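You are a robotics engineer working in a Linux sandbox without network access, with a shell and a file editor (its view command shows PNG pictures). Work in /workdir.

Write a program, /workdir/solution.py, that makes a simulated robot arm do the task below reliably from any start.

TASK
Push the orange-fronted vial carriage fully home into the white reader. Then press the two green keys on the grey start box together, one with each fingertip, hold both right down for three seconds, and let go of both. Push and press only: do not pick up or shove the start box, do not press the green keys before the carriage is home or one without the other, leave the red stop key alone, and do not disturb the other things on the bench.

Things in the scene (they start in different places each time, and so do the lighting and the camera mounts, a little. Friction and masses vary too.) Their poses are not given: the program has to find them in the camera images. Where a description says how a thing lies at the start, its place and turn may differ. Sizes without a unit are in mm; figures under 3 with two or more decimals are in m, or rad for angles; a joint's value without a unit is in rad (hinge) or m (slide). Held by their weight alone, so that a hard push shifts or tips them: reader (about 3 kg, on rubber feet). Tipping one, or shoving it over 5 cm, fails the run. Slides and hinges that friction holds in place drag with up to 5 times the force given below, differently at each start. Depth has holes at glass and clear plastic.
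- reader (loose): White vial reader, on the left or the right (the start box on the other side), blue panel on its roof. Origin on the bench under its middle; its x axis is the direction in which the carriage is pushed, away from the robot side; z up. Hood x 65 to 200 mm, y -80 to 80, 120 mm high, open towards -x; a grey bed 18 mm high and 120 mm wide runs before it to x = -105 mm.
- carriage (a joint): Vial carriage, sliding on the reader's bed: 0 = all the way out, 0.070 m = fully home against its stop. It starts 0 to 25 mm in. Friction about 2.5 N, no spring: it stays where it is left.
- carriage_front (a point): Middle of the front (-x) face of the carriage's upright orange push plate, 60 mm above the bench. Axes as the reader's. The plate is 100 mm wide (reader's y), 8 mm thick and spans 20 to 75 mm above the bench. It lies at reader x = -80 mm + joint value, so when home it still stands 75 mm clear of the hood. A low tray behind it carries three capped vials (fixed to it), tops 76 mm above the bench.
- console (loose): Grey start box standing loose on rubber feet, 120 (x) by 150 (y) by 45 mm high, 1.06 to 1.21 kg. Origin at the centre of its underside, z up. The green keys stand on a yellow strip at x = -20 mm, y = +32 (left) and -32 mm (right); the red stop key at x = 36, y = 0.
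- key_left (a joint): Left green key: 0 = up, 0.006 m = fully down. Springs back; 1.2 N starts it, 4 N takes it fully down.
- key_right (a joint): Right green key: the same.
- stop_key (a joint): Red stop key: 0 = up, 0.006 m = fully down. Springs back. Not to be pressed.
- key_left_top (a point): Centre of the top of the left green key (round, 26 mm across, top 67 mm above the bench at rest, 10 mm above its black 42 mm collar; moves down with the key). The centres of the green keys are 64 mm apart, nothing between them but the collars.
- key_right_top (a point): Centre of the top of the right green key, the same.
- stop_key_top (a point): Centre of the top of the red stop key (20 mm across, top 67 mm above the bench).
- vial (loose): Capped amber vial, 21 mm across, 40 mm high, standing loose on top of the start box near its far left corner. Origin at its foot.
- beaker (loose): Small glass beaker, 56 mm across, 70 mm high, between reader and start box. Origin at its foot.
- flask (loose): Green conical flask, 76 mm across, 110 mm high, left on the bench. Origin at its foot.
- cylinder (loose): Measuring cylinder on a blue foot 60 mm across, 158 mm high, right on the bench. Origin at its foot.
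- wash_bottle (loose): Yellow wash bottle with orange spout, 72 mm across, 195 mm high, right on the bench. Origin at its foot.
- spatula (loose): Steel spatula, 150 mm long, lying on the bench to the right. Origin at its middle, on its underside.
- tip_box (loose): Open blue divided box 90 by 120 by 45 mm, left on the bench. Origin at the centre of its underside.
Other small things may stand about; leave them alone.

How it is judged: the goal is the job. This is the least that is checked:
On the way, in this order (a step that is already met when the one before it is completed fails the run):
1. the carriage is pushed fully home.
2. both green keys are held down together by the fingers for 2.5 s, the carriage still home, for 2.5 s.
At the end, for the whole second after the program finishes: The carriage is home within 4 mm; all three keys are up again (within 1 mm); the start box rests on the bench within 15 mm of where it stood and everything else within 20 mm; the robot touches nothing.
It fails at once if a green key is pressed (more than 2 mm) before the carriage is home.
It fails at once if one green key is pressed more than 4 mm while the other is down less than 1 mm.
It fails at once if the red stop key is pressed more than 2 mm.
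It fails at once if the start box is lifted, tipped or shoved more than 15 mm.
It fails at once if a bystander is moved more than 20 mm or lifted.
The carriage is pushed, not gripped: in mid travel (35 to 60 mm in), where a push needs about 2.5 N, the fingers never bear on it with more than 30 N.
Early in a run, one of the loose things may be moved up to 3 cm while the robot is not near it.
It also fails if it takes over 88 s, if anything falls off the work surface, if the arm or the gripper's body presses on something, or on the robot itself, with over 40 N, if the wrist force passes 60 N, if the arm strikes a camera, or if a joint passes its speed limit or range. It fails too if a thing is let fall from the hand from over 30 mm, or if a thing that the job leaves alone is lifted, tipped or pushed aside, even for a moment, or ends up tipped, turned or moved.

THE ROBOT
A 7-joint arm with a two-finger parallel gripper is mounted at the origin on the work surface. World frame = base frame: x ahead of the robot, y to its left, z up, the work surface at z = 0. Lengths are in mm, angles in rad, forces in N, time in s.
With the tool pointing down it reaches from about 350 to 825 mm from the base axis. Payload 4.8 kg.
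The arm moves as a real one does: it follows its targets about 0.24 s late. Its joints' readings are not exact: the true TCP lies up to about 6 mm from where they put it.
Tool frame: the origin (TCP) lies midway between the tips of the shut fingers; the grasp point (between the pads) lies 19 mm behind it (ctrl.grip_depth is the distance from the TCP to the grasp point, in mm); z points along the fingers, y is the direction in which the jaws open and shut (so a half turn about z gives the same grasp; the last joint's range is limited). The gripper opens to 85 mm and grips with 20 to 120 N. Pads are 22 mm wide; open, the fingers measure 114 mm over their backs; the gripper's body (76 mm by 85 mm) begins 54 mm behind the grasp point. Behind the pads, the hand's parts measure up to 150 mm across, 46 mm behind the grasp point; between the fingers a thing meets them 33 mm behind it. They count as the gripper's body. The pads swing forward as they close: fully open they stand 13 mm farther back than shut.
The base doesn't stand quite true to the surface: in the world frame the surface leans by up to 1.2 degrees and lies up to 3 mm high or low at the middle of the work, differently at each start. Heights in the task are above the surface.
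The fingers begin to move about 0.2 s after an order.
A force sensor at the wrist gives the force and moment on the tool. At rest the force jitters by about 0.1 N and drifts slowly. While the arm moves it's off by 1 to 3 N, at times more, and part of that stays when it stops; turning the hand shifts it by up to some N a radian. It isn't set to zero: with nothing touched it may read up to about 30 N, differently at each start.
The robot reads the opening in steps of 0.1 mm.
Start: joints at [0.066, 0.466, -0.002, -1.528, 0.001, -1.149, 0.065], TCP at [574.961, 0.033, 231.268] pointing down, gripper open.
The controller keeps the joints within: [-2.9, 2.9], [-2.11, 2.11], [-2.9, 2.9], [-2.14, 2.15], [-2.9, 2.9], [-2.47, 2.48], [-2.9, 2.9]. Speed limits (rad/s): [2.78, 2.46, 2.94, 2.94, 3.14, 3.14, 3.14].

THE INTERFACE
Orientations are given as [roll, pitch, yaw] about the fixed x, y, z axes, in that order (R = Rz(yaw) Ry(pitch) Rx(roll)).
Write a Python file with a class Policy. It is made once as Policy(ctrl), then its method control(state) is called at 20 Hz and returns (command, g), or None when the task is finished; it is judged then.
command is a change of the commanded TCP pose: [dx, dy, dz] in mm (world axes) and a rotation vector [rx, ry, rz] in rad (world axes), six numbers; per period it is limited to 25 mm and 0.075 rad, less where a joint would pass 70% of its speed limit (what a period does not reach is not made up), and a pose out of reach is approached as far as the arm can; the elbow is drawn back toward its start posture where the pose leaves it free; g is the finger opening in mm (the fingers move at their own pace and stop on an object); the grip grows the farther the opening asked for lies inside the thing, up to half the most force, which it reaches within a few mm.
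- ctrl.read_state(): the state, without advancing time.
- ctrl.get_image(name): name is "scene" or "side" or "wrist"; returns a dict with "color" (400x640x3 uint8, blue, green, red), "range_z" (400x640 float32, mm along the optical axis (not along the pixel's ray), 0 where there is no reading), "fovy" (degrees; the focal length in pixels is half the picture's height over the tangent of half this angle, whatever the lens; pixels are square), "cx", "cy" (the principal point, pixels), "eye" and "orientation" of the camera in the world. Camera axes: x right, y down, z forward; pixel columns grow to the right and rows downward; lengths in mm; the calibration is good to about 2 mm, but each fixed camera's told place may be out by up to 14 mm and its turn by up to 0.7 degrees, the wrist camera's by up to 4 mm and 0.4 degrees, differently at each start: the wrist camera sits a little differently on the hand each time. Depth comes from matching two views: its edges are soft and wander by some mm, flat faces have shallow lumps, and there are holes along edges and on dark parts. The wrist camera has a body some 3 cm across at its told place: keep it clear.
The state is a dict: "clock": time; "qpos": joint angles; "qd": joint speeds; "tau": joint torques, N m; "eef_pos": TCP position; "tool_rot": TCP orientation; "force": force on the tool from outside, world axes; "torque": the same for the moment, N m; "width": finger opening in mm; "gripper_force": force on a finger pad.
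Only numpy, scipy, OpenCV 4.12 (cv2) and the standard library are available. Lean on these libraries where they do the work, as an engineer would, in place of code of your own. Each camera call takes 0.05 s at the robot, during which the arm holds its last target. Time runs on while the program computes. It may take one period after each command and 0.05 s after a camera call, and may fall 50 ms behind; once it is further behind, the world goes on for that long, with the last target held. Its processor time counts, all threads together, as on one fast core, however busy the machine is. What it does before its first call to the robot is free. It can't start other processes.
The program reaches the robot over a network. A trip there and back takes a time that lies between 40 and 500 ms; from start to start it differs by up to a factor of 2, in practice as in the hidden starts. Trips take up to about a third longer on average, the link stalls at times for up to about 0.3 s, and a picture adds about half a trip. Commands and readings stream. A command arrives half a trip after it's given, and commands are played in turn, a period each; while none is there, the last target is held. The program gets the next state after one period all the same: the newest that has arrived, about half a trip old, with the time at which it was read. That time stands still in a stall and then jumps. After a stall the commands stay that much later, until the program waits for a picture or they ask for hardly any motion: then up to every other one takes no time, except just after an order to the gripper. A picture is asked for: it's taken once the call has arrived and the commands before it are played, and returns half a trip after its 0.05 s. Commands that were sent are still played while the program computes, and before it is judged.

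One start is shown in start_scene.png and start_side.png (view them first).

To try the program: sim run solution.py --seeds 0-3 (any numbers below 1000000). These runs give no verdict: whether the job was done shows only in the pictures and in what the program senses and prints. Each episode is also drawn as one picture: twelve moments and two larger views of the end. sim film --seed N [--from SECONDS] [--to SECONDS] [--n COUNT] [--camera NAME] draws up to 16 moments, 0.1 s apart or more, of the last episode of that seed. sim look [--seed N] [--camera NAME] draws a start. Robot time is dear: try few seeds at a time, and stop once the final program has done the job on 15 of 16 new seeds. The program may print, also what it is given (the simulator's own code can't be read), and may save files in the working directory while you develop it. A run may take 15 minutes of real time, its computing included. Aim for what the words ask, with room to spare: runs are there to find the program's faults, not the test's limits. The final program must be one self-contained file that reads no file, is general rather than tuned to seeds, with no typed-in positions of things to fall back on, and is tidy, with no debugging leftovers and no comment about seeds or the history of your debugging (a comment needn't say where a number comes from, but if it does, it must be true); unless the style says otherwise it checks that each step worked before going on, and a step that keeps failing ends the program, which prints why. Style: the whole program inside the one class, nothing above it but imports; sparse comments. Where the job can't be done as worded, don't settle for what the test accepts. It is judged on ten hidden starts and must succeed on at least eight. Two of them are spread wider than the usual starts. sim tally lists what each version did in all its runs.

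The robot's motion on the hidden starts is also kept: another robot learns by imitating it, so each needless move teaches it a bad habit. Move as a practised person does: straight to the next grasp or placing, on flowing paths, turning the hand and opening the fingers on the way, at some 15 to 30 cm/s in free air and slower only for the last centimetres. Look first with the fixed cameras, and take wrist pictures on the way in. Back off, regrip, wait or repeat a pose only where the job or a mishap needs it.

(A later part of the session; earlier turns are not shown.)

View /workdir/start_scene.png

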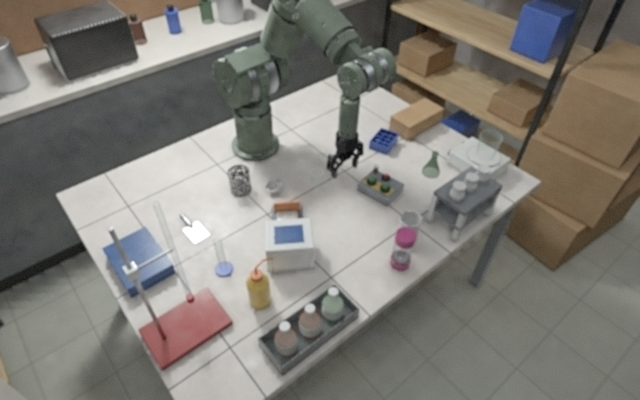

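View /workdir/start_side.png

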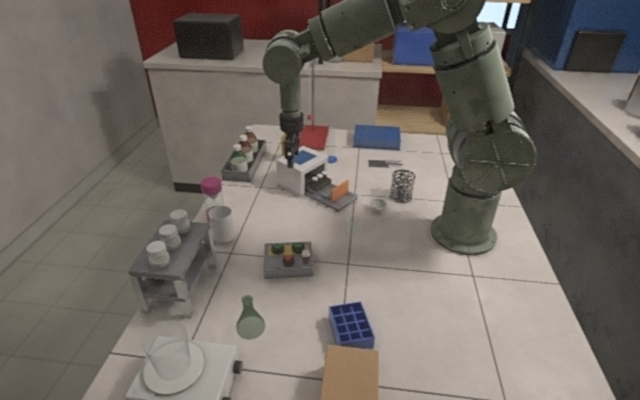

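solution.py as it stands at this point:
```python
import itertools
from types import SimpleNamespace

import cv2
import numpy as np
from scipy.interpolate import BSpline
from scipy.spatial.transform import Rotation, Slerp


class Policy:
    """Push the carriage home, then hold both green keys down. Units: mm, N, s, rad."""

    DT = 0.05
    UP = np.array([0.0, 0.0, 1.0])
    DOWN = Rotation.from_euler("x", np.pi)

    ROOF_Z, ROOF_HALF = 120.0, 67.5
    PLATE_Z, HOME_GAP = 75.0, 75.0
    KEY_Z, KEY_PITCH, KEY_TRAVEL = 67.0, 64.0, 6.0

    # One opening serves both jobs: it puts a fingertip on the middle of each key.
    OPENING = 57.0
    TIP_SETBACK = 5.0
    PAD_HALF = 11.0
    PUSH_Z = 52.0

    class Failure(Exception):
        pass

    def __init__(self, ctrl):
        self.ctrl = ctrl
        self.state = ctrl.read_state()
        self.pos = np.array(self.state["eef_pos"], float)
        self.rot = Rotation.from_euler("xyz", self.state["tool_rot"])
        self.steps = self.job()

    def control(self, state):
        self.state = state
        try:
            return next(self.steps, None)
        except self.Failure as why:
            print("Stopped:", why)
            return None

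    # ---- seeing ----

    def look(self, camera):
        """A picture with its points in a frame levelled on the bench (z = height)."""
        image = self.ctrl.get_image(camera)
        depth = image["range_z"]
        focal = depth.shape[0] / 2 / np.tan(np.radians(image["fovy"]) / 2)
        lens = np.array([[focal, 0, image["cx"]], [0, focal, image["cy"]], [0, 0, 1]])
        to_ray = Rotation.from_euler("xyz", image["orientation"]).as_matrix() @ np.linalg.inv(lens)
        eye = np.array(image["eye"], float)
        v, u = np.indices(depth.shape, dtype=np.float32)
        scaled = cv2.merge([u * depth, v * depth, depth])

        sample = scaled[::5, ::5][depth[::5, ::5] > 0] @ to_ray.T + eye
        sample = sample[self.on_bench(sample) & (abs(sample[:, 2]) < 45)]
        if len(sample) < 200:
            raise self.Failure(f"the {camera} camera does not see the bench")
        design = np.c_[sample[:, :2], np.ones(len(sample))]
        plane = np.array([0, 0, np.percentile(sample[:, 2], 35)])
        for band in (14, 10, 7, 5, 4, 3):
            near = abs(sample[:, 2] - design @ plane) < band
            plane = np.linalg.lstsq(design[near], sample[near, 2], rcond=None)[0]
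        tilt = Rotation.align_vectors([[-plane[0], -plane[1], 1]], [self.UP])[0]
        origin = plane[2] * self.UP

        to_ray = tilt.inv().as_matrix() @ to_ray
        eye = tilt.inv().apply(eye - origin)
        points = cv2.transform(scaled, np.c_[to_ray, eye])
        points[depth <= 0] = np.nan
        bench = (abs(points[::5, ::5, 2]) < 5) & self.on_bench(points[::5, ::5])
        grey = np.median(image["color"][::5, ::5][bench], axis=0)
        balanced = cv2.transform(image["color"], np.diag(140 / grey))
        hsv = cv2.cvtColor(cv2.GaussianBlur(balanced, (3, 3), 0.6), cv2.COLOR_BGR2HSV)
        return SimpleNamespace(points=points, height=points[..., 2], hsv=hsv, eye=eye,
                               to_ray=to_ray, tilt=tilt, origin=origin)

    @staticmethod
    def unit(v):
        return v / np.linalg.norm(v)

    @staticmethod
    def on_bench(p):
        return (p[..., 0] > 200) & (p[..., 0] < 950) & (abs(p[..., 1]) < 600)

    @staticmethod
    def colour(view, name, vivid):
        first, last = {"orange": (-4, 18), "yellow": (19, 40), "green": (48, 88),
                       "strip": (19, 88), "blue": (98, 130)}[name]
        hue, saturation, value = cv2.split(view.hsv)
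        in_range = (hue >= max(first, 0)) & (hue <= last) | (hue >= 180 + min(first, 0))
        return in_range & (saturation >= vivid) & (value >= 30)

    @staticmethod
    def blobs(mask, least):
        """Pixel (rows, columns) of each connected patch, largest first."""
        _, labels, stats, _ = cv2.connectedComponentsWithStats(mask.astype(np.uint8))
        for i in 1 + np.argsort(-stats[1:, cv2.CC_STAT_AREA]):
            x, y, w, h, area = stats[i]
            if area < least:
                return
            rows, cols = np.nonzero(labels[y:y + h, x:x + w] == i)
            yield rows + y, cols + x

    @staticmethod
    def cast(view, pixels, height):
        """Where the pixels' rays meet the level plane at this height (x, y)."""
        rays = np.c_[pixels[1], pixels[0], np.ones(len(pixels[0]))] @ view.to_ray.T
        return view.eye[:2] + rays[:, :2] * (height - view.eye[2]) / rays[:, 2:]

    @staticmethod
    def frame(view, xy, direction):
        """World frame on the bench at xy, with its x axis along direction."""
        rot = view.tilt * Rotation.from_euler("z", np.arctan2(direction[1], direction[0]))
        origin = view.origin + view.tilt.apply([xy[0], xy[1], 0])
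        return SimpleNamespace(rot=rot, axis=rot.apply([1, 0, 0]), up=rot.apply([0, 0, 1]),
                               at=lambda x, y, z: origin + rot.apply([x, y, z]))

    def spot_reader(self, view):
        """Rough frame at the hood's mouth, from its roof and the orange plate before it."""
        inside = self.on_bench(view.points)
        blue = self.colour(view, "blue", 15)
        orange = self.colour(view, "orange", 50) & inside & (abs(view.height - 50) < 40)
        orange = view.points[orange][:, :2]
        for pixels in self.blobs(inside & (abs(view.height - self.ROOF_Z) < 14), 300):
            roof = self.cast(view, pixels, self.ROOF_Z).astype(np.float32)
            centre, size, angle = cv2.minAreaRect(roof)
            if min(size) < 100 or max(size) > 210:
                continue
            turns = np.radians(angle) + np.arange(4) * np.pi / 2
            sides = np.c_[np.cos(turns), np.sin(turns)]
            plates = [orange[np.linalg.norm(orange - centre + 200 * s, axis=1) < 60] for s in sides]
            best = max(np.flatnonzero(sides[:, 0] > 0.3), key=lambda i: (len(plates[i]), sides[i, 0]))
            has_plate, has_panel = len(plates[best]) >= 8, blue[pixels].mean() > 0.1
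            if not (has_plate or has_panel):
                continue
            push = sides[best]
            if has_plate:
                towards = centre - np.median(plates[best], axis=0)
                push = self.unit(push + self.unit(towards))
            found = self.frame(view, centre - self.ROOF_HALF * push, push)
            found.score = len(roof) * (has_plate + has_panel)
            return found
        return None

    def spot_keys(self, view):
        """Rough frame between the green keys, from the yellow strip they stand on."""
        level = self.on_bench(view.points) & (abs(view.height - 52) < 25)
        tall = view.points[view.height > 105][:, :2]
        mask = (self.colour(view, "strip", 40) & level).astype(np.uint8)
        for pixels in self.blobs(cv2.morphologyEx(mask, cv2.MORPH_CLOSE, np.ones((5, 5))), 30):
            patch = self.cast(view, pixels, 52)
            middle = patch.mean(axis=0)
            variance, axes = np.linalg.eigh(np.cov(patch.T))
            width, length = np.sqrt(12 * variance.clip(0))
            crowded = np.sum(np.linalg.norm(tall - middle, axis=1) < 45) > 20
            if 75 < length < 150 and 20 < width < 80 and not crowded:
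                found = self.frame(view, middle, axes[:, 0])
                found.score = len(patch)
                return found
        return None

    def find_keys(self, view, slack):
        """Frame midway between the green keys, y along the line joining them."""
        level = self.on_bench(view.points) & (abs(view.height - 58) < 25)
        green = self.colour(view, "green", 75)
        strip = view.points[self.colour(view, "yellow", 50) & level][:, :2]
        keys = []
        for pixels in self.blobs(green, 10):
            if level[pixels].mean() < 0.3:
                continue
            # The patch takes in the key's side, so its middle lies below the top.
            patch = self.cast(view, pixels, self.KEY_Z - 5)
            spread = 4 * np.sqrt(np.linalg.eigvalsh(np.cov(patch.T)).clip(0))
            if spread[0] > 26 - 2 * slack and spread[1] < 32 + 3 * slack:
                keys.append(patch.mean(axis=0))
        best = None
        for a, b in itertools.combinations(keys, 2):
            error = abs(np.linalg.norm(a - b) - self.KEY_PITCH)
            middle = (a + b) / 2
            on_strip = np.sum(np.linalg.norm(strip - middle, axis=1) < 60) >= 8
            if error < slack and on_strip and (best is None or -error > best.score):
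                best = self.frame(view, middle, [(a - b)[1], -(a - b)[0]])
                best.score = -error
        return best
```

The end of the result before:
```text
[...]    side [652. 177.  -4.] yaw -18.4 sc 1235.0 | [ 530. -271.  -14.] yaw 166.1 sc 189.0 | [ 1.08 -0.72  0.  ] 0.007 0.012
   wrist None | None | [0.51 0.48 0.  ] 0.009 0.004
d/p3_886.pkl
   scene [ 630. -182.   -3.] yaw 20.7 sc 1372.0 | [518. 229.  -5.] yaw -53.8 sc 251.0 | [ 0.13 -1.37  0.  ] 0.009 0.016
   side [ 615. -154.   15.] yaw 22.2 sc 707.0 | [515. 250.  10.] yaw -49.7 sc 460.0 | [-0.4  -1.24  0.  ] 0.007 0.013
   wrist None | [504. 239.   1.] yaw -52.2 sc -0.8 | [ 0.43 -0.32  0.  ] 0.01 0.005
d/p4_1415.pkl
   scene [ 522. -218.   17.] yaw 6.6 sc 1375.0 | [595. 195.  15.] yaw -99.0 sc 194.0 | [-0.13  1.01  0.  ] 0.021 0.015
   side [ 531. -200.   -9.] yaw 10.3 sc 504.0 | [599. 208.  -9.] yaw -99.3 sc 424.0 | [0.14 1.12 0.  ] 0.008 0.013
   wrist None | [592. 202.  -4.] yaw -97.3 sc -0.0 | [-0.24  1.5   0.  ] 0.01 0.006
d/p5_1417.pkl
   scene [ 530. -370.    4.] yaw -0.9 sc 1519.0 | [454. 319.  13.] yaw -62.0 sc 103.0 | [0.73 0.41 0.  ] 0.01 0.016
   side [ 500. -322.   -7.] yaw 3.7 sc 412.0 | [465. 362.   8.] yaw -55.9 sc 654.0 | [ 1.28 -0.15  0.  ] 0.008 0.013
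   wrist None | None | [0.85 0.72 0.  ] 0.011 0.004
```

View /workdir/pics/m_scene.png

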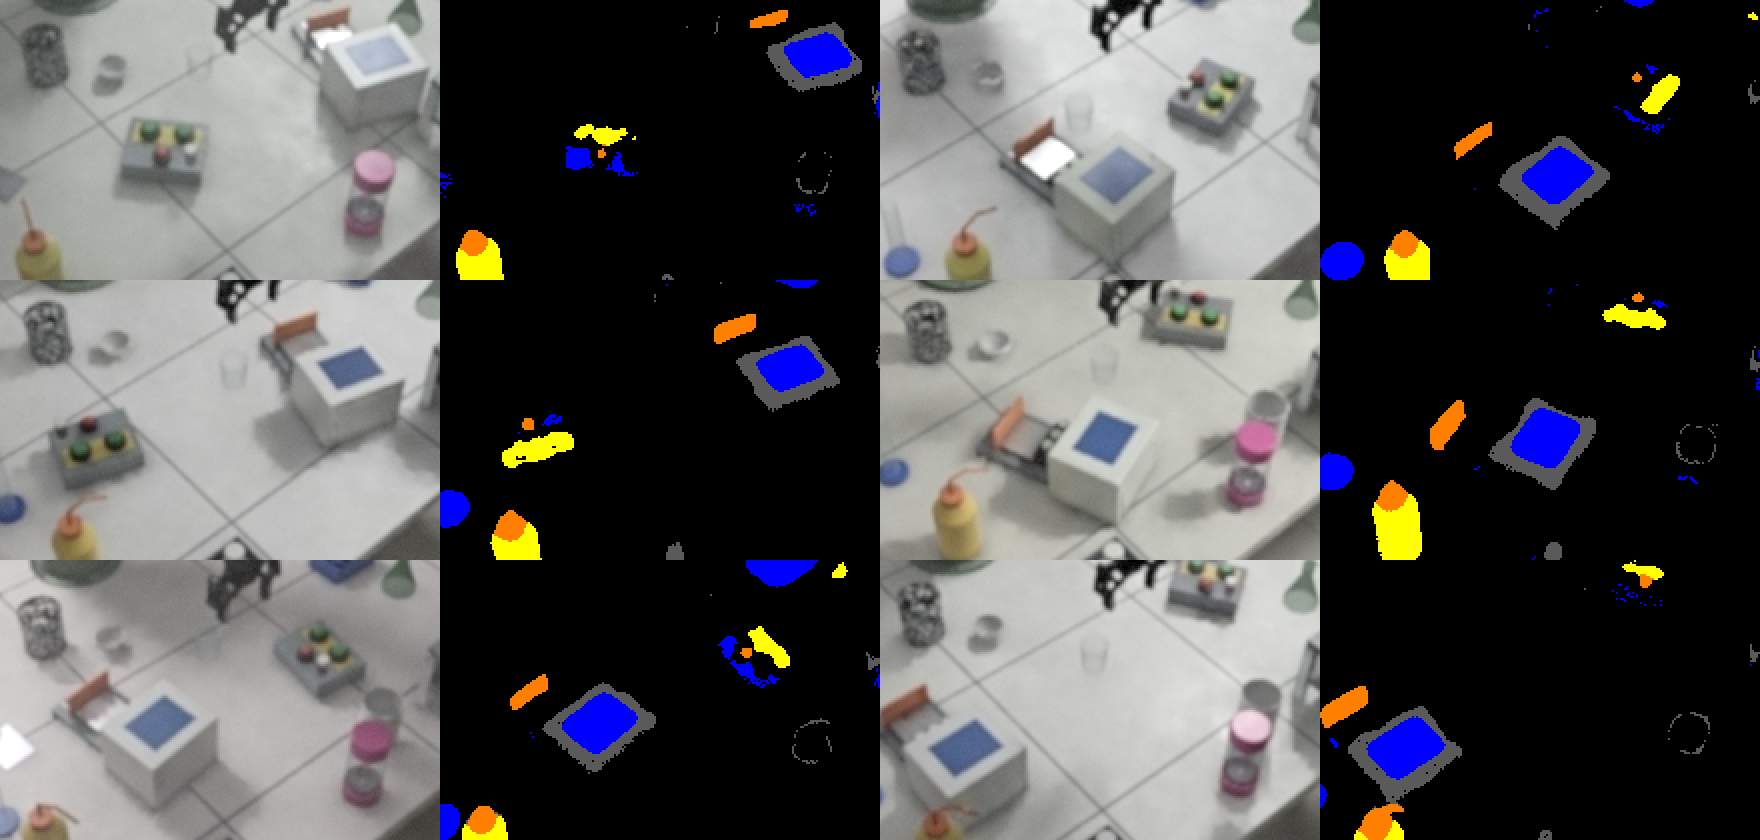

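```bash
cd /workdir; python3 - <<'E'
s=open('solution.py').read()
a=s.index('    def find_keys')
s=s[:a]+'''    def find_keys(self, view):
        """Frame on the bench midway between the green keys, y along the line joining them."""
        level = abs(view.height - 60) < 18
        keys = []
        for pixels in self.blobs(self.colour(view, "green", 60), 200):
            # The patch takes in the key's side, so its middle lies below the top.
            patch = self.cast(view, pixels, self.KEY_Z - 5)
            across = 4 * np.sqrt(np.linalg.eigvalsh(np.cov(patch.T)).clip(0))
            if level[pixels].mean() > 0.3 and across[0] > 21 and across[1] < 38:
                keys.append(patch.mean(axis=0))
        for a, b in itertools.combinations(keys, 2):
            if abs(np.linalg.norm(a - b) - self.KEY_PITCH) < 3:
                return self.frame(view, (a + b) / 2, [(a - b)[1], -(a - b)[0]])
        return None

    def find_plate(self, view, rough):
        """Frame on the bench under the middle of the plate's face; gap is its way to the hood."""
        axis = self.unit(rough.axis[:2])
        for pixels in self.blobs(self.colour(view, "orange", 95), 400):
            if np.mean(abs(view.height[pixels] - 52) < 32) < 0.3:
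                continue
            # Seen from behind, the plate's outline nearest the robot is the top of its face.
            patch = self.cast(view, pixels, self.PLATE_Z)
            edge = self.near_edge(patch, axis)
            line = cv2.fitLine(edge[2:-2].astype(np.float32), cv2.DIST_HUBER, 0.5, 0.01, 0.01).ravel()
            side = line[:2] * np.sign(line[:2] @ [-axis[1], axis[0]])
            push = np.array([side[1], -side[0]])
            top = (patch - line[2:])[(patch - line[2:]) @ push < 7] @ side
            if not 88 < np.ptp(top) < 112:
                continue
            middle = line[2:] + side * (top.min() + top.max()) / 2
            found = self.frame(view, middle, push)
            roof = view.points[abs(view.height - self.ROOF_Z) < 6][:, :2] - middle
            roof = roof[(abs(roof @ side) < 55) & (abs(roof @ push - 120) < 70)]
            found.gap = np.median(self.near_edge(roof, push) @ push) if len(roof) > 300 else None
            return found
        return None

    @staticmethod
    def near_edge(points, axis):
        """The point least far along axis in each 3 mm lane across it."""
        lanes = np.floor(points @ [-axis[1], axis[0]] / 3)
        order = np.lexsort((points @ axis, lanes))
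        return points[order[np.unique(lanes[order], return_index=True)[1]]]

    def survey(self):
        views = [self.look("scene"), self.look("side")]
        return (self.merge([self.spot_reader(v) for v in views], "reader"),
                self.merge([self.spot_keys(v) for v in views], "start box"))

    def merge(self, sightings, name):
        """Weighted mean of the sightings that agree with the best one."""
        seen = sorted(filter(None, sightings), key=lambda s: -s.score)
        if not seen:
            raise self.Failure(f"the fixed cameras do not show the {name}")
        seen = [s for s in seen if np.linalg.norm((s.at(0, 0, 0) - seen[0].at(0, 0, 0))[:2]) < 70]
        xy = np.average([s.at(0, 0, 0) for s in seen], axis=0, weights=[s.score for s in seen])
        world = SimpleNamespace(tilt=Rotation.identity(), origin=np.zeros(3))
        return self.frame(world, xy, seen[0].axis)

    # ---- moving ----

    def step(self, pos, rot=None):
        rot = self.rot if rot is None else rot
        command = np.r_[pos - self.pos, (rot * self.rot.inv()).as_rotvec()]
        self.pos, self.rot = np.array(pos, float), rot
        return command, self.OPENING

    def wait(self, seconds):
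        for _ in range(round(seconds / self.DT)):
            yield self.step(self.pos)

    def glide(self, points, rot=None, speed=260.0, start=0.0, end=0.0, turn=(0.0, 1.0)):
        """Follow a spline guided by points, turning to rot over the share 'turn' of the way."""
        guide = np.array([self.pos, *points])
        degree = min(3, len(points))
        knots = np.r_[[0] * degree, np.linspace(0, 1, len(guide) - degree + 1), [1] * degree]
        path = BSpline(knots, guide, degree)(np.linspace(0, 1, 200))
        way = np.r_[0, np.cumsum(np.linalg.norm(np.diff(path, axis=0), axis=1))]
        length = max(way[-1], 1e-6)
        rot = self.rot if rot is None else rot
        blend = Slerp([0, 1], Rotation.concatenate([self.rot, rot]))
        angle = (rot * self.rot.inv()).magnitude()
        speed = min(speed, max(0.85 * length * (turn[1] - turn[0]) / max(angle, 1e-6), 1.0))
        done, v = 0.0, start
        while done < length:
            braking = np.sqrt(end ** 2 + 2 * self.BRAKE * (length - done)) - self.BRAKE * self.DT / 2
            v = min(speed, v + self.ACCEL * self.DT, max(braking, end, 5.0))
            done = min(done + v * self.DT, length)
            share = np.clip((done / length - turn[0]) / (turn[1] - turn[0]), 0, 1)
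            yield self.step([np.interp(done, way, c) for c in path.T], blend(share ** 2 * (3 - 2 * share)))

    def load(self, direction):
        """Force with which the fingers bear along direction."""
        return (self.free_force - self.state["force"]) @ direction

    # ---- the job ----

    def job(self):
        reader, keys = self.survey()
        yield from self.glide([reader.at(-95, 0, 195)], reader.rot * self.DOWN)
        plate = self.find_plate(self.look("wrist"), reader)
        print("gap", plate.gap)
        self.free_force = self.state["force"]
        z = self.PUSH_Z
        touch = -self.PAD_HALF
        yield from self.glide([plate.at(touch - 26, 0, 165), plate.at(touch - 26, 0, z), plate.at(touch - 2, 0, z)],
                              plate.rot * self.DOWN, speed=200, end=55, turn=(0, 0.7))
        home = touch + plate.gap - self.HOME_GAP
        self.mark("push", plate, home)
        yield from self.glide([plate.at(home - 8, 0, z)], speed=55, start=55, end=6)
        yield from self.wait(0.5)
        base = self.load(plate.axis)
        for _ in range(70):
            if self.load(plate.axis) > base + 6:
                break
            yield self.step(self.pos + 0.25 * plate.axis)
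        yield from self.wait(0.8)
        after = self.find_plate(self.look("wrist"), plate)
        print("gap after", after and after.gap)
        hand = self.rot.apply([1, 0, 0])
        if keys.axis @ hand < 0:
            keys = self.frame(SimpleNamespace(tilt=Rotation.identity(), origin=np.zeros(3)), keys.at(0, 0, 0), -keys.axis)
        view = keys.at(-15, 0, 175)
        yield from self.glide([plate.at(home - 20, 0, z + 10), plate.at(home - 20, 0, 190), view + 25 * self.UP + 0.3 * (self.pos - view) * [1, 1, 0], view],
                              keys.rot * self.DOWN, turn=(0.15, 1))
        keys = self.find_keys(self.look("wrist"))
        rot = min((keys.rot * Rotation.from_euler("z", a) * self.DOWN for a in (0, np.pi)),
                  key=lambda r: (r * self.rot.inv()).magnitude())
        top = self.KEY_Z - self.TIP_SETBACK
        self.mark("press", keys, top)
        yield from self.glide([keys.at(0, 0, top + 60), keys.at(0, 0, top + 35), keys.at(0, 0, top + 7)], rot, speed=180, turn=(0, 0.7))
        yield from self.wait(0.6)
        self.free_force = self.state["force"]
        for _ in range(120):
            if self.load(-keys.up) > 11:
                break
            yield self.step(self.pos - 0.2 * keys.up)
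        yield from self.wait(1.5)
        self.look("wrist")
        yield from self.wait(1.5)
        yield from self.glide([self.pos + 60 * keys.up], speed=150)
        yield from self.wait(0.5)
'''
s=s.replace("    PUSH_Z = 52.0\n","    PUSH_Z = 52.0\n    ACCEL, BRAKE = 600.0, 450.0\n")
open('solution.py','w').write(s)
E
cat > mk.sh <<'E'
# builds the logging copy of the solution
sed 's/^class Policy:/class Base:/' solution.py > dbg.py
cat >> dbg.py <<'F'

import pickle, os, time
class Rec:
    def __init__(s,c,L): s.c=c; s.L=L
    def read_state(s): return s.c.read_state()
    def get_image(s,n):
        im=s.c.get_image(n); s.L['img'].append((n,len(s.L['st']),im)); return im
class Policy(Base):
    def __init__(s,ctrl):
        s.L={'img':[],'st':[],'mark':[]}
        super().__init__(Rec(ctrl,s.L))
    def mark(s,n,f,x): s.L['mark'].append((n,len(s.L['st']),f.at(0,0,0),f.rot.as_matrix(),x))
    def control(s,st):
        try: r=super().control(st)
        except Exception:
            import traceback; print(traceback.format_exc()); r=None
        s.L['st'].append((st,s.pos.copy(),s.rot.as_quat()))
        if r is None:
            n=f'/workdir/d/r{int(time.time()*10)%10**7}_{os.getpid()}.pkl'; print(n); pickle.dump(s.L,open(n,'wb'))
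        return r
F
E
sh mk.sh; sim run dbg.py --seeds 0-1; ls pics; python3 -c "import matplotlib"
```

```text
seed 0: stopped at 18.58 s: the force at the wrist passed 60 N (18.58 s)
  peaks (forces smoothed over 0.04 s; joint_speed as a share of its limit): {'wrist_N': 60.15, 'joint_speed': 0.25}
  printed:
    gap 121.51919505408253
    gap after 76.71990994384397
seed 1: ran (23.69 s)
  peaks (forces smoothed over 0.04 s; joint_speed as a share of its limit): {'wrist_N': 38.18, 'joint_speed': 0.2}
  printed:
    gap 134.91916220186056
    gap after None
    /workdir/d/r2224621_1844.pkl
seed 0 drawn, picture: /workdir/pics/film_8_0.png
seed 1 drawn, picture: /workdir/pics/film_8_1.png
2 run
film_8_0.png
film_8_1.png
m_scene.png
m_side.png
scene.png
scene_h.png
side.png
side_h.png
wrist.png
wrist_h.png
Traceback (most recent call last):
  File "<string>", line 1, in <module>
    import matplotlib
ModuleNotFoundError: No module named 'matplotlib'
```

View /workdir/pics/film_8_0.png

```bash
cd /workdir; cat > an.py <<'E'
import pickle,sys,numpy as np,cv2
from scipy.spatial.transform import Rotation as Ro
np.set_printoptions(suppress=True,linewidth=200,precision=2)
L=pickle.load(open(sys.argv[1],'rb')); ev=int(sys.argv[2]) if len(sys.argv)>2 else 2
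I=[im['color'] for n,i,im in L['img'] if n=='wrist']; I+= [I[0]*0]*(len(I)%2)
cv2.imwrite('pics/w.png',np.vstack([np.hstack(I[i:i+2]) for i in range(0,len(I),2)]))
M=L['mark']; print([(m[0],m[1],m[4]) for m in M],[i for n,i,im in L['img']])
for i,(st,c,q) in enumerate(L['st']):
    m=M[0] if len(M)<2 or i<M[1][1] else M[1]
    if i%ev==0: print(i,round(st['clock'],2),'cmd',(c-m[2])@m[3],'pos',(st['eef_pos']-m[2])@m[3],'F',st['force']@m[3],'T',(st['torque']@m[3]*1000).round(),round(st['width'],1),round(st['gripper_force'],1))
E
python3 an.py d/r2224621_1844.pkl 3
```

View /workdir/pics/w.png

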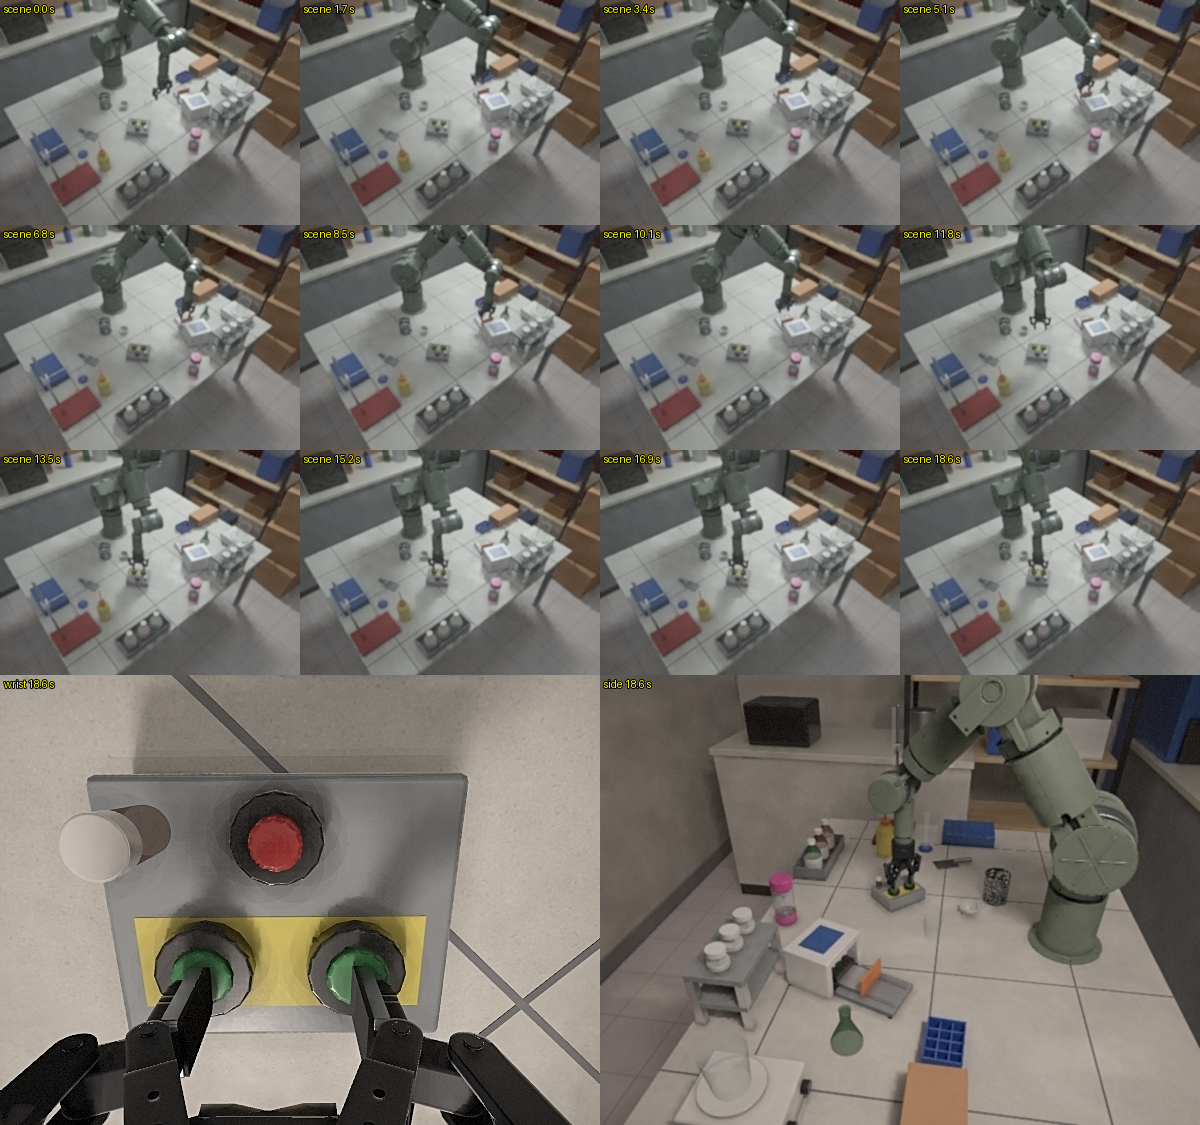

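```text
[('push', 47, np.float64(48.91916220186056)), ('press', 208, 62.0)] [0, 0, 23, 164, 208, 356]
0 0.0 cmd [ 85.28 145.63 231.72] pos [ 85.65 147.04 232.04] F [ 0.15 -4.13 -1.77] T [ -3.  14. -59.] 85.4 0.0
3 0.59 cmd [ 81.91 132.89 228.76] pos [ 85.69 147.03 232.07] F [ 0.1  -4.14 -1.77] T [ -6.  23. -60.] 85.4 0.0
6 0.72 cmd [ 75.17 107.43 222.84] pos [ 85.65 147.07 232.04] F [ 0.13 -4.14 -1.74] T [ -3.  30. -58.] 85.4 0.0
9 0.92 cmd [ 65.68  71.59 214.52] pos [ 85.44 144.49 232.05] F [-0.64 -3.1  -2.06] T [ 20.  48. -59.] 72.1 0.0
12 1.07 cmd [ 56.63  37.41 206.58] pos [ 83.7  129.71 229.98] F [-0.77 -3.44 -1.45] T [ 38.   8. -57.] 57.0 0.0
15 1.22 cmd [ 50.03  12.49 200.8 ] pos [ 76.19 103.3  224.69] F [ 0.2  -3.21 -2.1 ] T [ 22.  25. -64.] 57.0 0.0
18 1.37 cmd [ 45.96  -2.88 197.23] pos [ 68.22  70.4  220.08] F [ 1.53 -3.22 -0.24] T [  3.  38. -62.] 57.0 0.0
21 1.5 cmd [ 44.43  -8.69 195.88] pos [ 60.82  41.73 215.36] F [ 0.09 -4.22 -1.93] T [-24.  46. -73.] 57.0 0.0
24 1.97 cmd [ 40.26  -8.3  194.19] pos [ 46.12  -6.25 199.01] F [ 0.3  -3.37 -1.43] T [-18.  25. -48.] 57.0 0.0
27 2.07 cmd [ 24.48  -6.6  185.75] pos [ 45.56  -7.19 197.47] F [ 0.23 -3.78 -1.8 ] T [ 10.  23. -58.] 57.0 0.0
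30 2.27 cmd [  2.83  -4.25 166.74] pos [ 44.7   -7.8  196.02] F [ 1.21 -3.87 -1.07] T [ -6.   7. -60.] 57.0 0.0
33 2.42 cmd [-13.55  -2.41 141.77] pos [ 36.45  -7.74 188.95] F [ 0.77 -4.75 -0.92] T [ -4. -16. -57.] 57.0 0.0
36 2.57 cmd [-23.54  -1.14 113.58] pos [ 19.54  -7.43 178.55] F [ 0.75 -3.52 -2.38] T [ -3.  30. -42.] 57.0 0.0
39 2.72 cmd [-26.91  -0.35  83.86] pos [  1.36  -7.18 162.87] F [ 0.45 -5.17 -1.16] T [  2.  49. -61.] 57.0 0.0
42 2.86 cmd [-22.79  -0.04  60.64] pos [-11.76  -6.63 144.28] F [ 1.02 -3.67 -1.95] T [ -3.  34. -81.] 57.0 0.0
45 3.02 cmd [-13.23  -0.    52.01] pos [-21.4   -5.54 118.32] F [ 0.08 -4.28 -2.06] T [-12.  22. -65.] 57.0 0.0
48 3.17 cmd [-7.5 -0.  52. ] pos [-25.19  -4.43  91.88] F [ 0.07 -3.69 -1.59] T [ -8.  18. -55.] 57.0 0.0
51 3.3 cmd [ 0.75 -0.   52.  ] pos [-25.14  -4.75  71.41] F [ 0.91 -3.66 -2.21] T [-52. -26. -61.] 57.0 0.0
54 3.47 cmd [ 9. -0. 52.] pos [-24.03  -0.7   53.86] F [-0.43 -3.67 -2.17] T [ 14.  62. -55.] 57.0 0.0
57 3.61 cmd [17.25 -0.   52.  ] pos [-11.4    0.52  52.4 ] F [ 0.49 -3.84 -3.42] T [-12.  15. -50.] 57.0 0.0
60 3.75 cmd [25.5 -0.  52. ] pos [ 0.15 -0.16 53.84] F [-4.95 -4.01 -7.97] T [ -86. 1304.  -17.] 57.0 3.3
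63 3.9 cmd [33.75 -0.   52.  ] pos [ 7.87  0.53 53.79] F [-12.    -3.93   3.8 ] T [-214. 2042.  -89.] 57.0 5.7
66 4.06 cmd [40.59 -0.   52.  ] pos [16.62  0.38 53.83] F [-10.98  -3.31   5.9 ] T [ -37. 2047.  -74.] 57.0 5.8
69 4.2 cmd [40.92 -0.   52.  ] pos [24.45  0.26 53.92] F [-11.72  -4.62   6.73] T [-117. 2046.  -98.] 57.0 5.8
72 4.34 cmd [40.92 -0.   52.  ] pos [32.27  0.19 53.98] F [-11.48  -4.82   8.04] T [-207. 2044.  -91.] 57.0 5.8
75 4.5 cmd [40.92 -0.   52.  ] pos [39.31  0.04 53.77] F [-10.98  -4.68   8.94] T [-212. 1963. -136.] 57.0 5.7
78 4.66 cmd [41.17 -0.   52.  ] pos [41.45  0.1  53.53] F [-11.03  -5.43   7.09] T [-276. 1976. -133.] 57.0 5.6
81 4.81 cmd [41.92 -0.   52.  ] pos [42.01  0.21 53.65] F [-8.77 -6.6  -2.11] T [-581. 1662. -188.] 57.0 4.4
84 4.96 cmd [42.67 -0.   52.  ] pos [42.4   0.43 53.66] F [-8.81 -6.53 -2.47] T [-525. 1640. -231.] 57.0 4.4
87 5.1 cmd [43.42 -0.   52.  ] pos [42.83  0.46 53.68] F [-9.4  -5.18 -1.76] T [-309. 1772. -230.] 57.0 4.8
90 5.27 cmd [44.17 -0.   52.  ] pos [43.34  0.57 53.7 ] F [-8.95 -5.59 -1.75] T [-428. 1710. -274.] 57.0 4.6
93 5.38 cmd [44.92 -0.   52.  ] pos [43.78  0.65 53.67] F [-9.9  -5.17 -0.56] T [-319. 1831. -271.] 57.0 5.0
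96 5.55 cmd [45.67 -0.   52.  ] pos [44.62  0.72 53.65] F [-9.57 -5.05 -0.23] T [-284. 1815. -243.] 57.0 5.0
99 5.7 cmd [46.42 -0.   52.  ] pos [45.39  0.78 53.68] F [-10.16  -4.85  -0.23] T [-271. 1851. -253.] 57.0 5.0
102 5.84 cmd [47.17 -0.   52.  ] pos [46.1   0.79 53.68] F [-9.97 -4.87  0.07] T [-255. 1850. -252.] 57.0 5.1
105 6.0 cmd [47.92 -0.   52.  ] pos [46.93  0.86 53.7 ] F [-10.69  -4.95   0.27] T [-259. 1859. -243.] 57.0 5.1
108 6.16 cmd [48.67 -0.   52.  ] pos [47.7   0.89 53.69] F [-10.06  -4.6    0.05] T [-231. 1863. -226.] 57.0 5.1
111 6.31 cmd [49.42 -0.   52.  ] pos [48.48  0.97 53.7 ] F [-10.4   -4.58   0.19] T [-231. 1878. -222.] 57.0 5.1
114 6.47 cmd [50.17 -0.   52.  ] pos [49.29  1.04 53.7 ] F [-10.43  -4.5    0.21] T [-230. 1874. -206.] 57.0 5.1
117 6.6 cmd [50.92 -0.   52.  ] pos [49.98  1.02 53.72] F [-10.21  -4.46   0.29] T [-248. 1888. -200.] 57.0 5.2
120 6.77 cmd [51.67 -0.   52.  ] pos [50.86  1.11 53.72] F [-10.31  -4.67   0.78] T [-235. 1895. -207.] 57.0 5.2
123 6.92 cmd [52.42 -0.   52.  ] pos [51.67  1.14 53.75] F [-10.48  -4.26   0.53] T [-220. 1899. -204.] 57.0 5.2
126 7.05 cmd [53.17 -0.   52.  ] pos [52.3   1.14 53.74] F [-9.87 -4.59  0.68] T [-235. 1901. -207.] 57.0 5.2
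129 7.22 cmd [53.92 -0.   52.  ] pos [53.11  1.16 53.73] F [-10.25  -4.5    0.81] T [-224. 1909. -210.] 57.0 5.2
132 7.32 cmd [54.67 -0.   52.  ] pos [53.63  1.15 53.75] F [-10.56  -4.85   1.13] T [-226. 1892. -211.] 57.0 5.2
135 7.52 cmd [55.42 -0.   52.  ] pos [54.68  1.22 53.76] F [-10.71  -4.61   1.25] T [-245. 1922. -197.] 57.0 5.3
138 7.66 cmd [56.17 -0.   52.  ] pos [55.37  1.27 53.75] F [-10.8   -4.83   1.41] T [-231. 1909. -219.] 57.0 5.3
141 7.81 cmd [56.92 -0.   52.  ] pos [56.12  1.3  53.77] F [-10.48  -4.46   1.72] T [-247. 1929. -211.] 57.0 5.3
144 7.92 cmd [57.67 -0.   52.  ] pos [56.72  1.32 53.78] F [-10.59  -4.84   1.6 ] T [-239. 1930. -207.] 57.0 5.3
147 8.08 cmd [58.42 -0.   52.  ] pos [57.53  1.42 53.77] F [-10.53  -4.63   1.79] T [-244. 1917. -199.] 57.0 5.3
150 8.27 cmd [58.42 -0.   52.  ] pos [58.51  1.44 53.81] F [-10.64  -4.54   1.68] T [-248. 1941. -194.] 57.0 5.3
153 8.41 cmd [58.42 -0.   52.  ] pos [59.2   1.47 53.79] F [-10.43  -4.68   2.  ] T [-244. 1942. -203.] 57.0 5.4
156 8.55 cmd [58.42 -0.   52.  ] pos [59.85  1.48 53.81] F [-10.9   -4.43   2.76] T [-235. 1957. -199.] 57.0 5.5
159 8.71 cmd [58.42 -0.   52.  ] pos [60.09  1.54 53.79] F [-10.79  -5.05   2.18] T [-294. 1939. -226.] 57.0 5.4
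162 8.84 cmd [58.42 -0.   52.  ] pos [60.22  1.52 53.85] F [-10.27  -5.66   1.19] T [-420. 1876. -244.] 57.0 5.2
165 9.31 cmd [54.32  0.01 53.84] pos [60.29  1.61 53.79] F [-9.87 -6.81  1.01] T [-628. 1788. -279.] 57.0 4.9
168 9.46 cmd [42.42  0.76 66.98] pos [60.3   1.58 53.8 ] F [-9.89 -6.99  1.  ] T [-650. 1810. -313.] 57.0 5.0
171 9.57 cmd [35.73  7.16 96.76] pos [60.34  1.59 53.82] F [-9.9  -7.02  1.17] T [-653. 1806. -309.] 57.0 5.0
174 9.72 cmd [ 39.97  24.84 130.97] pos [60.34  1.71 54.54] F [-1.28 -3.87 -3.52] T [  79.  357. -130.] 57.0 0.9
177 9.91 cmd [ 50.98  51.65 156.79] pos [45.87  4.22 69.69] F [-0.14 -3.98 -3.25] T [ -9.  49. -56.] 57.0 0.0
180 10.07 cmd [ 64.78  84.03 173.39] pos [ 39.55  10.5  103.76] F [ 1.62 -4.93 -1.34] T [-53.  21. -66.] 57.0 0.0
183 10.2 cmd [ 79.4  118.68 183.6 ] pos [ 39.64  26.66 131.01] F [-0.11 -3.59  0.21] T [-19.  54. -67.] 57.0 0.0
186 10.35 cmd [ 94.14 154.28 189.57] pos [ 49.8   51.15 156.26] F [ 1.15 -5.44 -0.63] T [-37.  17. -55.] 57.0 0.0
189 10.48 cmd [108.72 190.33 192.34] pos [ 61.47  79.49 171.12] F [ 1.91 -5.44 -1.36] T [-18.   4. -59.] 57.0 0.0
192 10.66 cmd [122.97 226.63 192.37] pos [ 77.58 118.83 183.49] F [-0.74 -4.93 -1.89] T [ -5.   2. -68.] 57.0 0.0
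195 10.82 cmd [136.75 263.02 189.89] pos [ 92.99 154.59 192.7 ] F [-1.38 -2.1  -1.77] T [  9.  11. -59.] 57.0 0.0
198 10.96 cmd [148.22 294.62 185.69] pos [107.03 184.34 197.24] F [ 0.02 -3.88  1.54] T [-31.  22. -72.] 57.0 0.0
201 11.11 cmd [155.91 316.73 181.58] pos [120.95 219.44 194.91] F [-0.63 -4.43 -0.75] T [-16.  25. -53.] 57.0 0.0
204 11.25 cmd [160.16 329.38 178.75] pos [133.16 252.73 191.99] F [ 1.46 -3.48 -0.75] T [-17.  25. -62.] 57.0 0.0
207 11.42 cmd [161.27 332.74 177.94] pos [146.81 288.27 187.62] F [ 1.7  -3.19 -3.18] T [ 12.   4. -58.] 57.0 0.0
210 11.88 cmd [ 10.89   1.41 169.13] pos [ 13.65   4.47 178.93] F [ 0.82  3.93 -1.45] T [  7. -27. -66.] 57.0 0.0
213 12.05 cmd [  6.45   0.84 147.08] pos [ 12.67   3.2  179.79] F [ 0.18  4.34 -1.82] T [  9. -33. -65.] 57.0 0.0
216 12.2 cmd [  2.4    0.31 120.39] pos [ 12.6    2.44 178.9 ] F [ 0.27  3.77 -1.04] T [ 17. -25. -51.] 57.0 0.0
219 12.35 cmd [ 0.35  0.05 94.36] pos [ 10.95   1.14 170.15] F [-0.17  4.18 -1.82] T [ -7. -59. -78.] 57.0 0.0
222 12.45 cmd [ 0.01  0.   76.77] pos [  7.96   1.32 157.8 ] F [ 0.02  3.85 -0.59] T [ 19. -27. -64.] 57.0 0.0
225 12.65 cmd [ 0.    0.   69.29] pos [  3.15   0.07 121.07] F [-0.17  4.03 -0.51] T [ 13. -14. -63.] 57.0 0.0
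228 12.79 cmd [ 0. -0. 69.] pos [-0.57 -0.77 97.58] F [ 1.15  4.61 -1.65] T [  6. -18. -74.] 57.0 0.0
231 12.95 cmd [ 0. -0. 69.] pos [-3.88 -1.65 82.22] F [-0.56  3.67 -1.09] T [ 13.  10. -67.] 57.0 0.0
234 13.1 cmd [ 0. -0. 69.] pos [-1.69 -0.69 74.75] F [ 0.54  3.27 -1.88] T [ 25. -25. -68.] 57.0 0.0
237 13.24 cmd [ 0. -0. 69.] pos [-1.76  0.15 73.12] F [ 0.1   3.86 -1.53] T [ 12.   0. -62.] 57.0 0.0
240 13.37 cmd [ 0.  -0.  68.8] pos [-1.77  0.41 72.25] F [ 0.11  3.71 -1.33] T [ 15. -11. -48.] 57.0 0.0
243 13.55 cmd [ 0.  -0.  68.2] pos [-1.06  1.09 70.66] F [ 0.17  3.69 -1.31] T [ 19.  -1. -63.] 57.0 0.0
246 13.69 cmd [ 0.  -0.  67.6] pos [-0.71  1.48 69.97] F [ 0.11  3.99 -1.83] T [ 13. -13. -64.] 57.0 0.0
249 13.83 cmd [ 0. -0. 67.] pos [-0.38  0.77 69.55] F [-0.14  4.02 -2.06] T [ 15. -15. -53.] 57.0 0.0
252 13.99 cmd [ 0.  -0.  66.4] pos [-0.23  0.48 69.03] F [-0.02  3.85 -1.8 ] T [  6. -17. -54.] 57.0 0.0
255 14.12 cmd [ 0.  -0.  65.8] pos [-0.06  0.35 68.28] F [ 0.07  3.8  -1.84] T [ 16. -26. -67.] 57.0 0.0
258 14.29 cmd [ 0.  -0.  65.2] pos [ 0.07  0.24 67.47] F [ 0.17  3.61 -1.55] T [ 17.  -8. -65.] 57.0 0.0
261 14.45 cmd [ 0.  -0.  64.6] pos [ 0.04  0.29 66.88] F [ 0.57  3.52 -1.89] T [ 12.  -3. -54.] 57.0 0.0
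264 14.59 cmd [ 0. -0. 64.] pos [ 0.05  0.18 66.34] F [ 0.28  3.7  -1.96] T [  8.  -8. -52.] 57.0 0.0
267 14.74 cmd [ 0.  -0.  63.4] pos [ 0.06  0.22 65.75] F [ 0.35  3.9  -1.58] T [ 24. -24. -57.] 57.0 0.0
270 14.86 cmd [ 0.  -0.  62.8] pos [ 0.05  0.22 65.28] F [ 0.22  3.79 -1.51] T [ 24.  -0. -60.] 57.0 0.0
273 15.03 cmd [ 0.  -0.  62.2] pos [ 0.05  0.22 64.56] F [ 0.35  4.09 -1.68] T [ 26.  -8. -76.] 57.0 0.0
276 15.19 cmd [ 0.  -0.  61.6] pos [ 0.04  0.19 63.95] F [ 0.55  4.02 -1.87] T [ 14. -16. -60.] 57.0 0.0
279 15.35 cmd [ 0. -0. 61.] pos [-0.05  0.18 63.35] F [ 0.26  4.1  -1.78] T [ 25.  -7. -61.] 57.0 0.0
282 15.47 cmd [ 0.  -0.  60.4] pos [-0.06  0.14 62.87] F [ 0.37  4.17 -1.68] T [ 14. -20. -58.] 57.0 0.0
285 15.63 cmd [ 0.  -0.  59.8] pos [-0.13  0.2  62.27] F [ 0.55  4.06 -1.94] T [ 24.  -5. -77.] 57.0 0.0
288 15.79 cmd [ 0.  -0.  59.2] pos [-0.16  0.18 61.64] F [ 0.39  3.83 -1.98] T [ -2. -17. -66.] 57.0 0.0
291 15.94 cmd [ 0.  -0.  58.6] pos [-0.2   0.18 61.09] F [ 0.39  4.01 -1.86] T [  6. -20. -60.] 57.0 0.0
294 16.08 cmd [ 0. -0. 58.] pos [-0.26  0.16 60.64] F [1.73 3.93 0.44] T [ -11. -159.  -82.] 57.0 1.2
297 16.24 cmd [ 0.  -0.  57.4] pos [-0.32  0.2  60.13] F [2.66 3.41 1.12] T [ -42. -415.  -78.] 57.0 1.4
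300 16.38 cmd [ 0.  -0.  56.8] pos [-0.31  0.16 59.53] F [3.61 3.7  1.8 ] T [ -38. -574.  -73.] 57.0 1.7
303 16.54 cmd [ 0.  -0.  56.2] pos [-0.35  0.16 58.88] F [4.67 3.67 2.28] T [ -33. -737.  -54.] 57.0 2.0
306 16.69 cmd [ 0.  -0.  55.6] pos [-0.45  0.17 58.33] F [4.99 3.74 2.99] T [ -32. -848.  -67.] 57.0 2.2
309 16.84 cmd [ 0. -0. 55.] pos [-0.6   0.19 57.83] F [5.13 3.72 3.11] T [ -16. -896.  -53.] 57.0 2.5
312 16.98 cmd [ 0.  -0.  54.4] pos [-0.65  0.16 57.28] F [6.33 3.68 4.02] T [  -29. -1067.   -70.] 57.0 2.7
315 17.12 cmd [ 0.  -0.  53.8] pos [-0.69  0.23 56.78] F [6.5  3.51 4.27] T [  -35. -1117.   -55.] 57.0 3.0
318 17.3 cmd [ 0.  -0.  53.2] pos [-0.78  0.18 56.17] F [6.68 3.55 4.69] T [  -45. -1192.   -82.] 57.0 3.2
321 17.44 cmd [ 0.  -0.  52.6] pos [-0.82  0.19 55.66] F [6.97 3.56 5.26] T [  -29. -1230.   -67.] 57.0 3.5
324 17.6 cmd [ 0. -0. 52.] pos [-0.85  0.19 55.1 ] F [7.95 3.44 5.82] T [  -61. -1420.   -45.] 57.0 3.7
327 17.75 cmd [ 0.  -0.  51.8] pos [-0.91  0.26 54.82] F [10.17  2.12 17.05] T [ -160. -1857.   -76.] 57.0 9.4
330 17.88 cmd [ 0.  -0.  51.8] pos [-0.91  0.24 54.73] F [12.29  1.79 20.46] T [ -220. -2272.  -109.] 57.0 11.0
333 18.05 cmd [ 0.  -0.  51.8] pos [-0.95  0.21 54.63] F [14.9   0.79 29.51] T [ -410. -2737.  -108.] 57.0 15.7
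336 18.17 cmd [ 0.  -0.  51.8] pos [-1.01  0.21 54.64] F [15.6   0.83 30.42] T [ -425. -2857.   -92.] 57.0 16.1
339 18.35 cmd [ 0.  -0.  51.8] pos [-0.96  0.29 54.6 ] F [15.64  0.77 31.64] T [ -453. -2873.   -85.] 57.0 16.7
342 18.49 cmd [ 0.  -0.  51.8] pos [-1.01  0.27 54.64] F [15.66  0.7  31.84] T [ -452. -2842.  -100.] 57.0 16.8
345 18.63 cmd [ 0.  -0.  51.8] pos [-0.99  0.28 54.61] F [15.31  0.65 32.13] T [ -464. -2786.  -120.] 57.0 17.0
348 18.8 cmd [ 0.  -0.  51.8] pos [-1.01  0.22 54.63] F [15.13  0.75 32.38] T [ -453. -2745.   -93.] 57.0 17.1
351 18.95 cmd [ 0.  -0.  51.8] pos [-0.98  0.24 54.6 ] F [14.79  0.71 32.49] T [ -460. -2707.   -80.] 57.0 17.2
354 19.07 cmd [ 0.  -0.  51.8] pos [-1.02  0.24 54.61] F [14.71  0.85 32.72] T [ -461. -2675.   -90.] 57.0 17.3
357 19.51 cmd [ 0.  -0.  51.8] pos [-0.97  0.23 54.61] F [14.01  0.75 33.27] T [ -487. -2553.  -110.] 57.0 17.5
360 19.7 cmd [ 0.  -0.  51.8] pos [-0.98  0.27 54.6 ] F [13.98  0.82 33.28] T [ -478. -2532.  -100.] 57.0 17.5
363 19.86 cmd [ 0.  -0.  51.8] pos [-0.96  0.23 54.58] F [13.88  0.76 33.36] T [ -489. -2515.  -118.] 57.0 17.6
366 20.0 cmd [ 0.  -0.  51.8] pos [-0.94  0.23 54.55] F [13.79  0.66 33.44] T [ -485. -2503.  -106.] 57.0 17.6
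369 20.16 cmd [ 0.  -0.  51.8] pos [-0.96  0.21 54.58] F [13.67  0.66 33.54] T [ -483. -2475.   -89.] 57.0 17.7
372 20.31 cmd [ 0.  -0.  51.8] pos [-0.97  0.27 54.61] F [13.51  0.74 33.66] T [ -492. -2417.  -141.] 57.0 17.8
375 20.43 cmd [ 0.  -0.  51.8] pos [-0.95  0.23 54.6 ] F [13.39  0.68 33.75] T [ -477. -2420.  -112.] 57.0 17.8
378 20.59 cmd [ 0.  -0.  51.8] pos [-0.96  0.23 54.57] F [13.24  0.78 34.04] T [ -495. -2374.  -126.] 57.0 17.9
381 20.76 cmd [ 0.  -0.  51.8] pos [-0.94  0.28 54.57] F [13.12  0.72 34.14] T [ -497. -2334.  -112.] 57.0 17.9
384 20.88 cmd [ 0.  -0.  51.8] pos [-1.    0.22 54.62] F [13.02  0.77 34.16] T [ -505. -2339.   -98.] 57.0 18.0
387 21.05 cmd [ 0.  -0.  56.3] pos [-0.93  0.27 54.57] F [12.85  0.76 34.26] T [ -495. -2306.  -112.] 57.0 18.0
390 21.19 cmd [ 0.  -0.  74.3] pos [-0.96  0.27 54.58] F [12.73  0.69 34.41] T [ -501. -2290.  -108.] 57.0 18.1
393 21.36 cmd [ 0.   -0.   95.85] pos [-0.93  0.24 54.54] F [12.43  1.12 34.22] T [ -419. -2240.  -100.] 57.0 18.0
396 21.5 cmd [  0.    -0.   108.76] pos [-0.59  0.2  54.99] F [-7.58  3.17  6.27] T [ -79. 1543.  -55.] 57.0 4.2
399 21.65 cmd [  0.   -0.  111.8] pos [ 3.62  0.66 64.61] F [-0.18  3.71 -2.35] T [  5. -20. -60.] 57.0 0.0
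402 21.8 cmd [  0.   -0.  111.8] pos [ 1.52  1.05 87.76] F [-0.4   3.73 -0.82] T [ 24.  -5. -69.] 57.0 0.0
405 21.94 cmd [  0.   -0.  111.8] pos [ -2.2   -1.   107.23] F [-0.1   3.9  -1.62] T [  7.  -7. -68.] 57.0 0.0
408 22.1 cmd [  0.   -0.  111.8] pos [ -1.64  -1.52 112.91] F [ 0.06  3.64 -2.01] T [ 15. -29. -82.] 57.0 0.0
```

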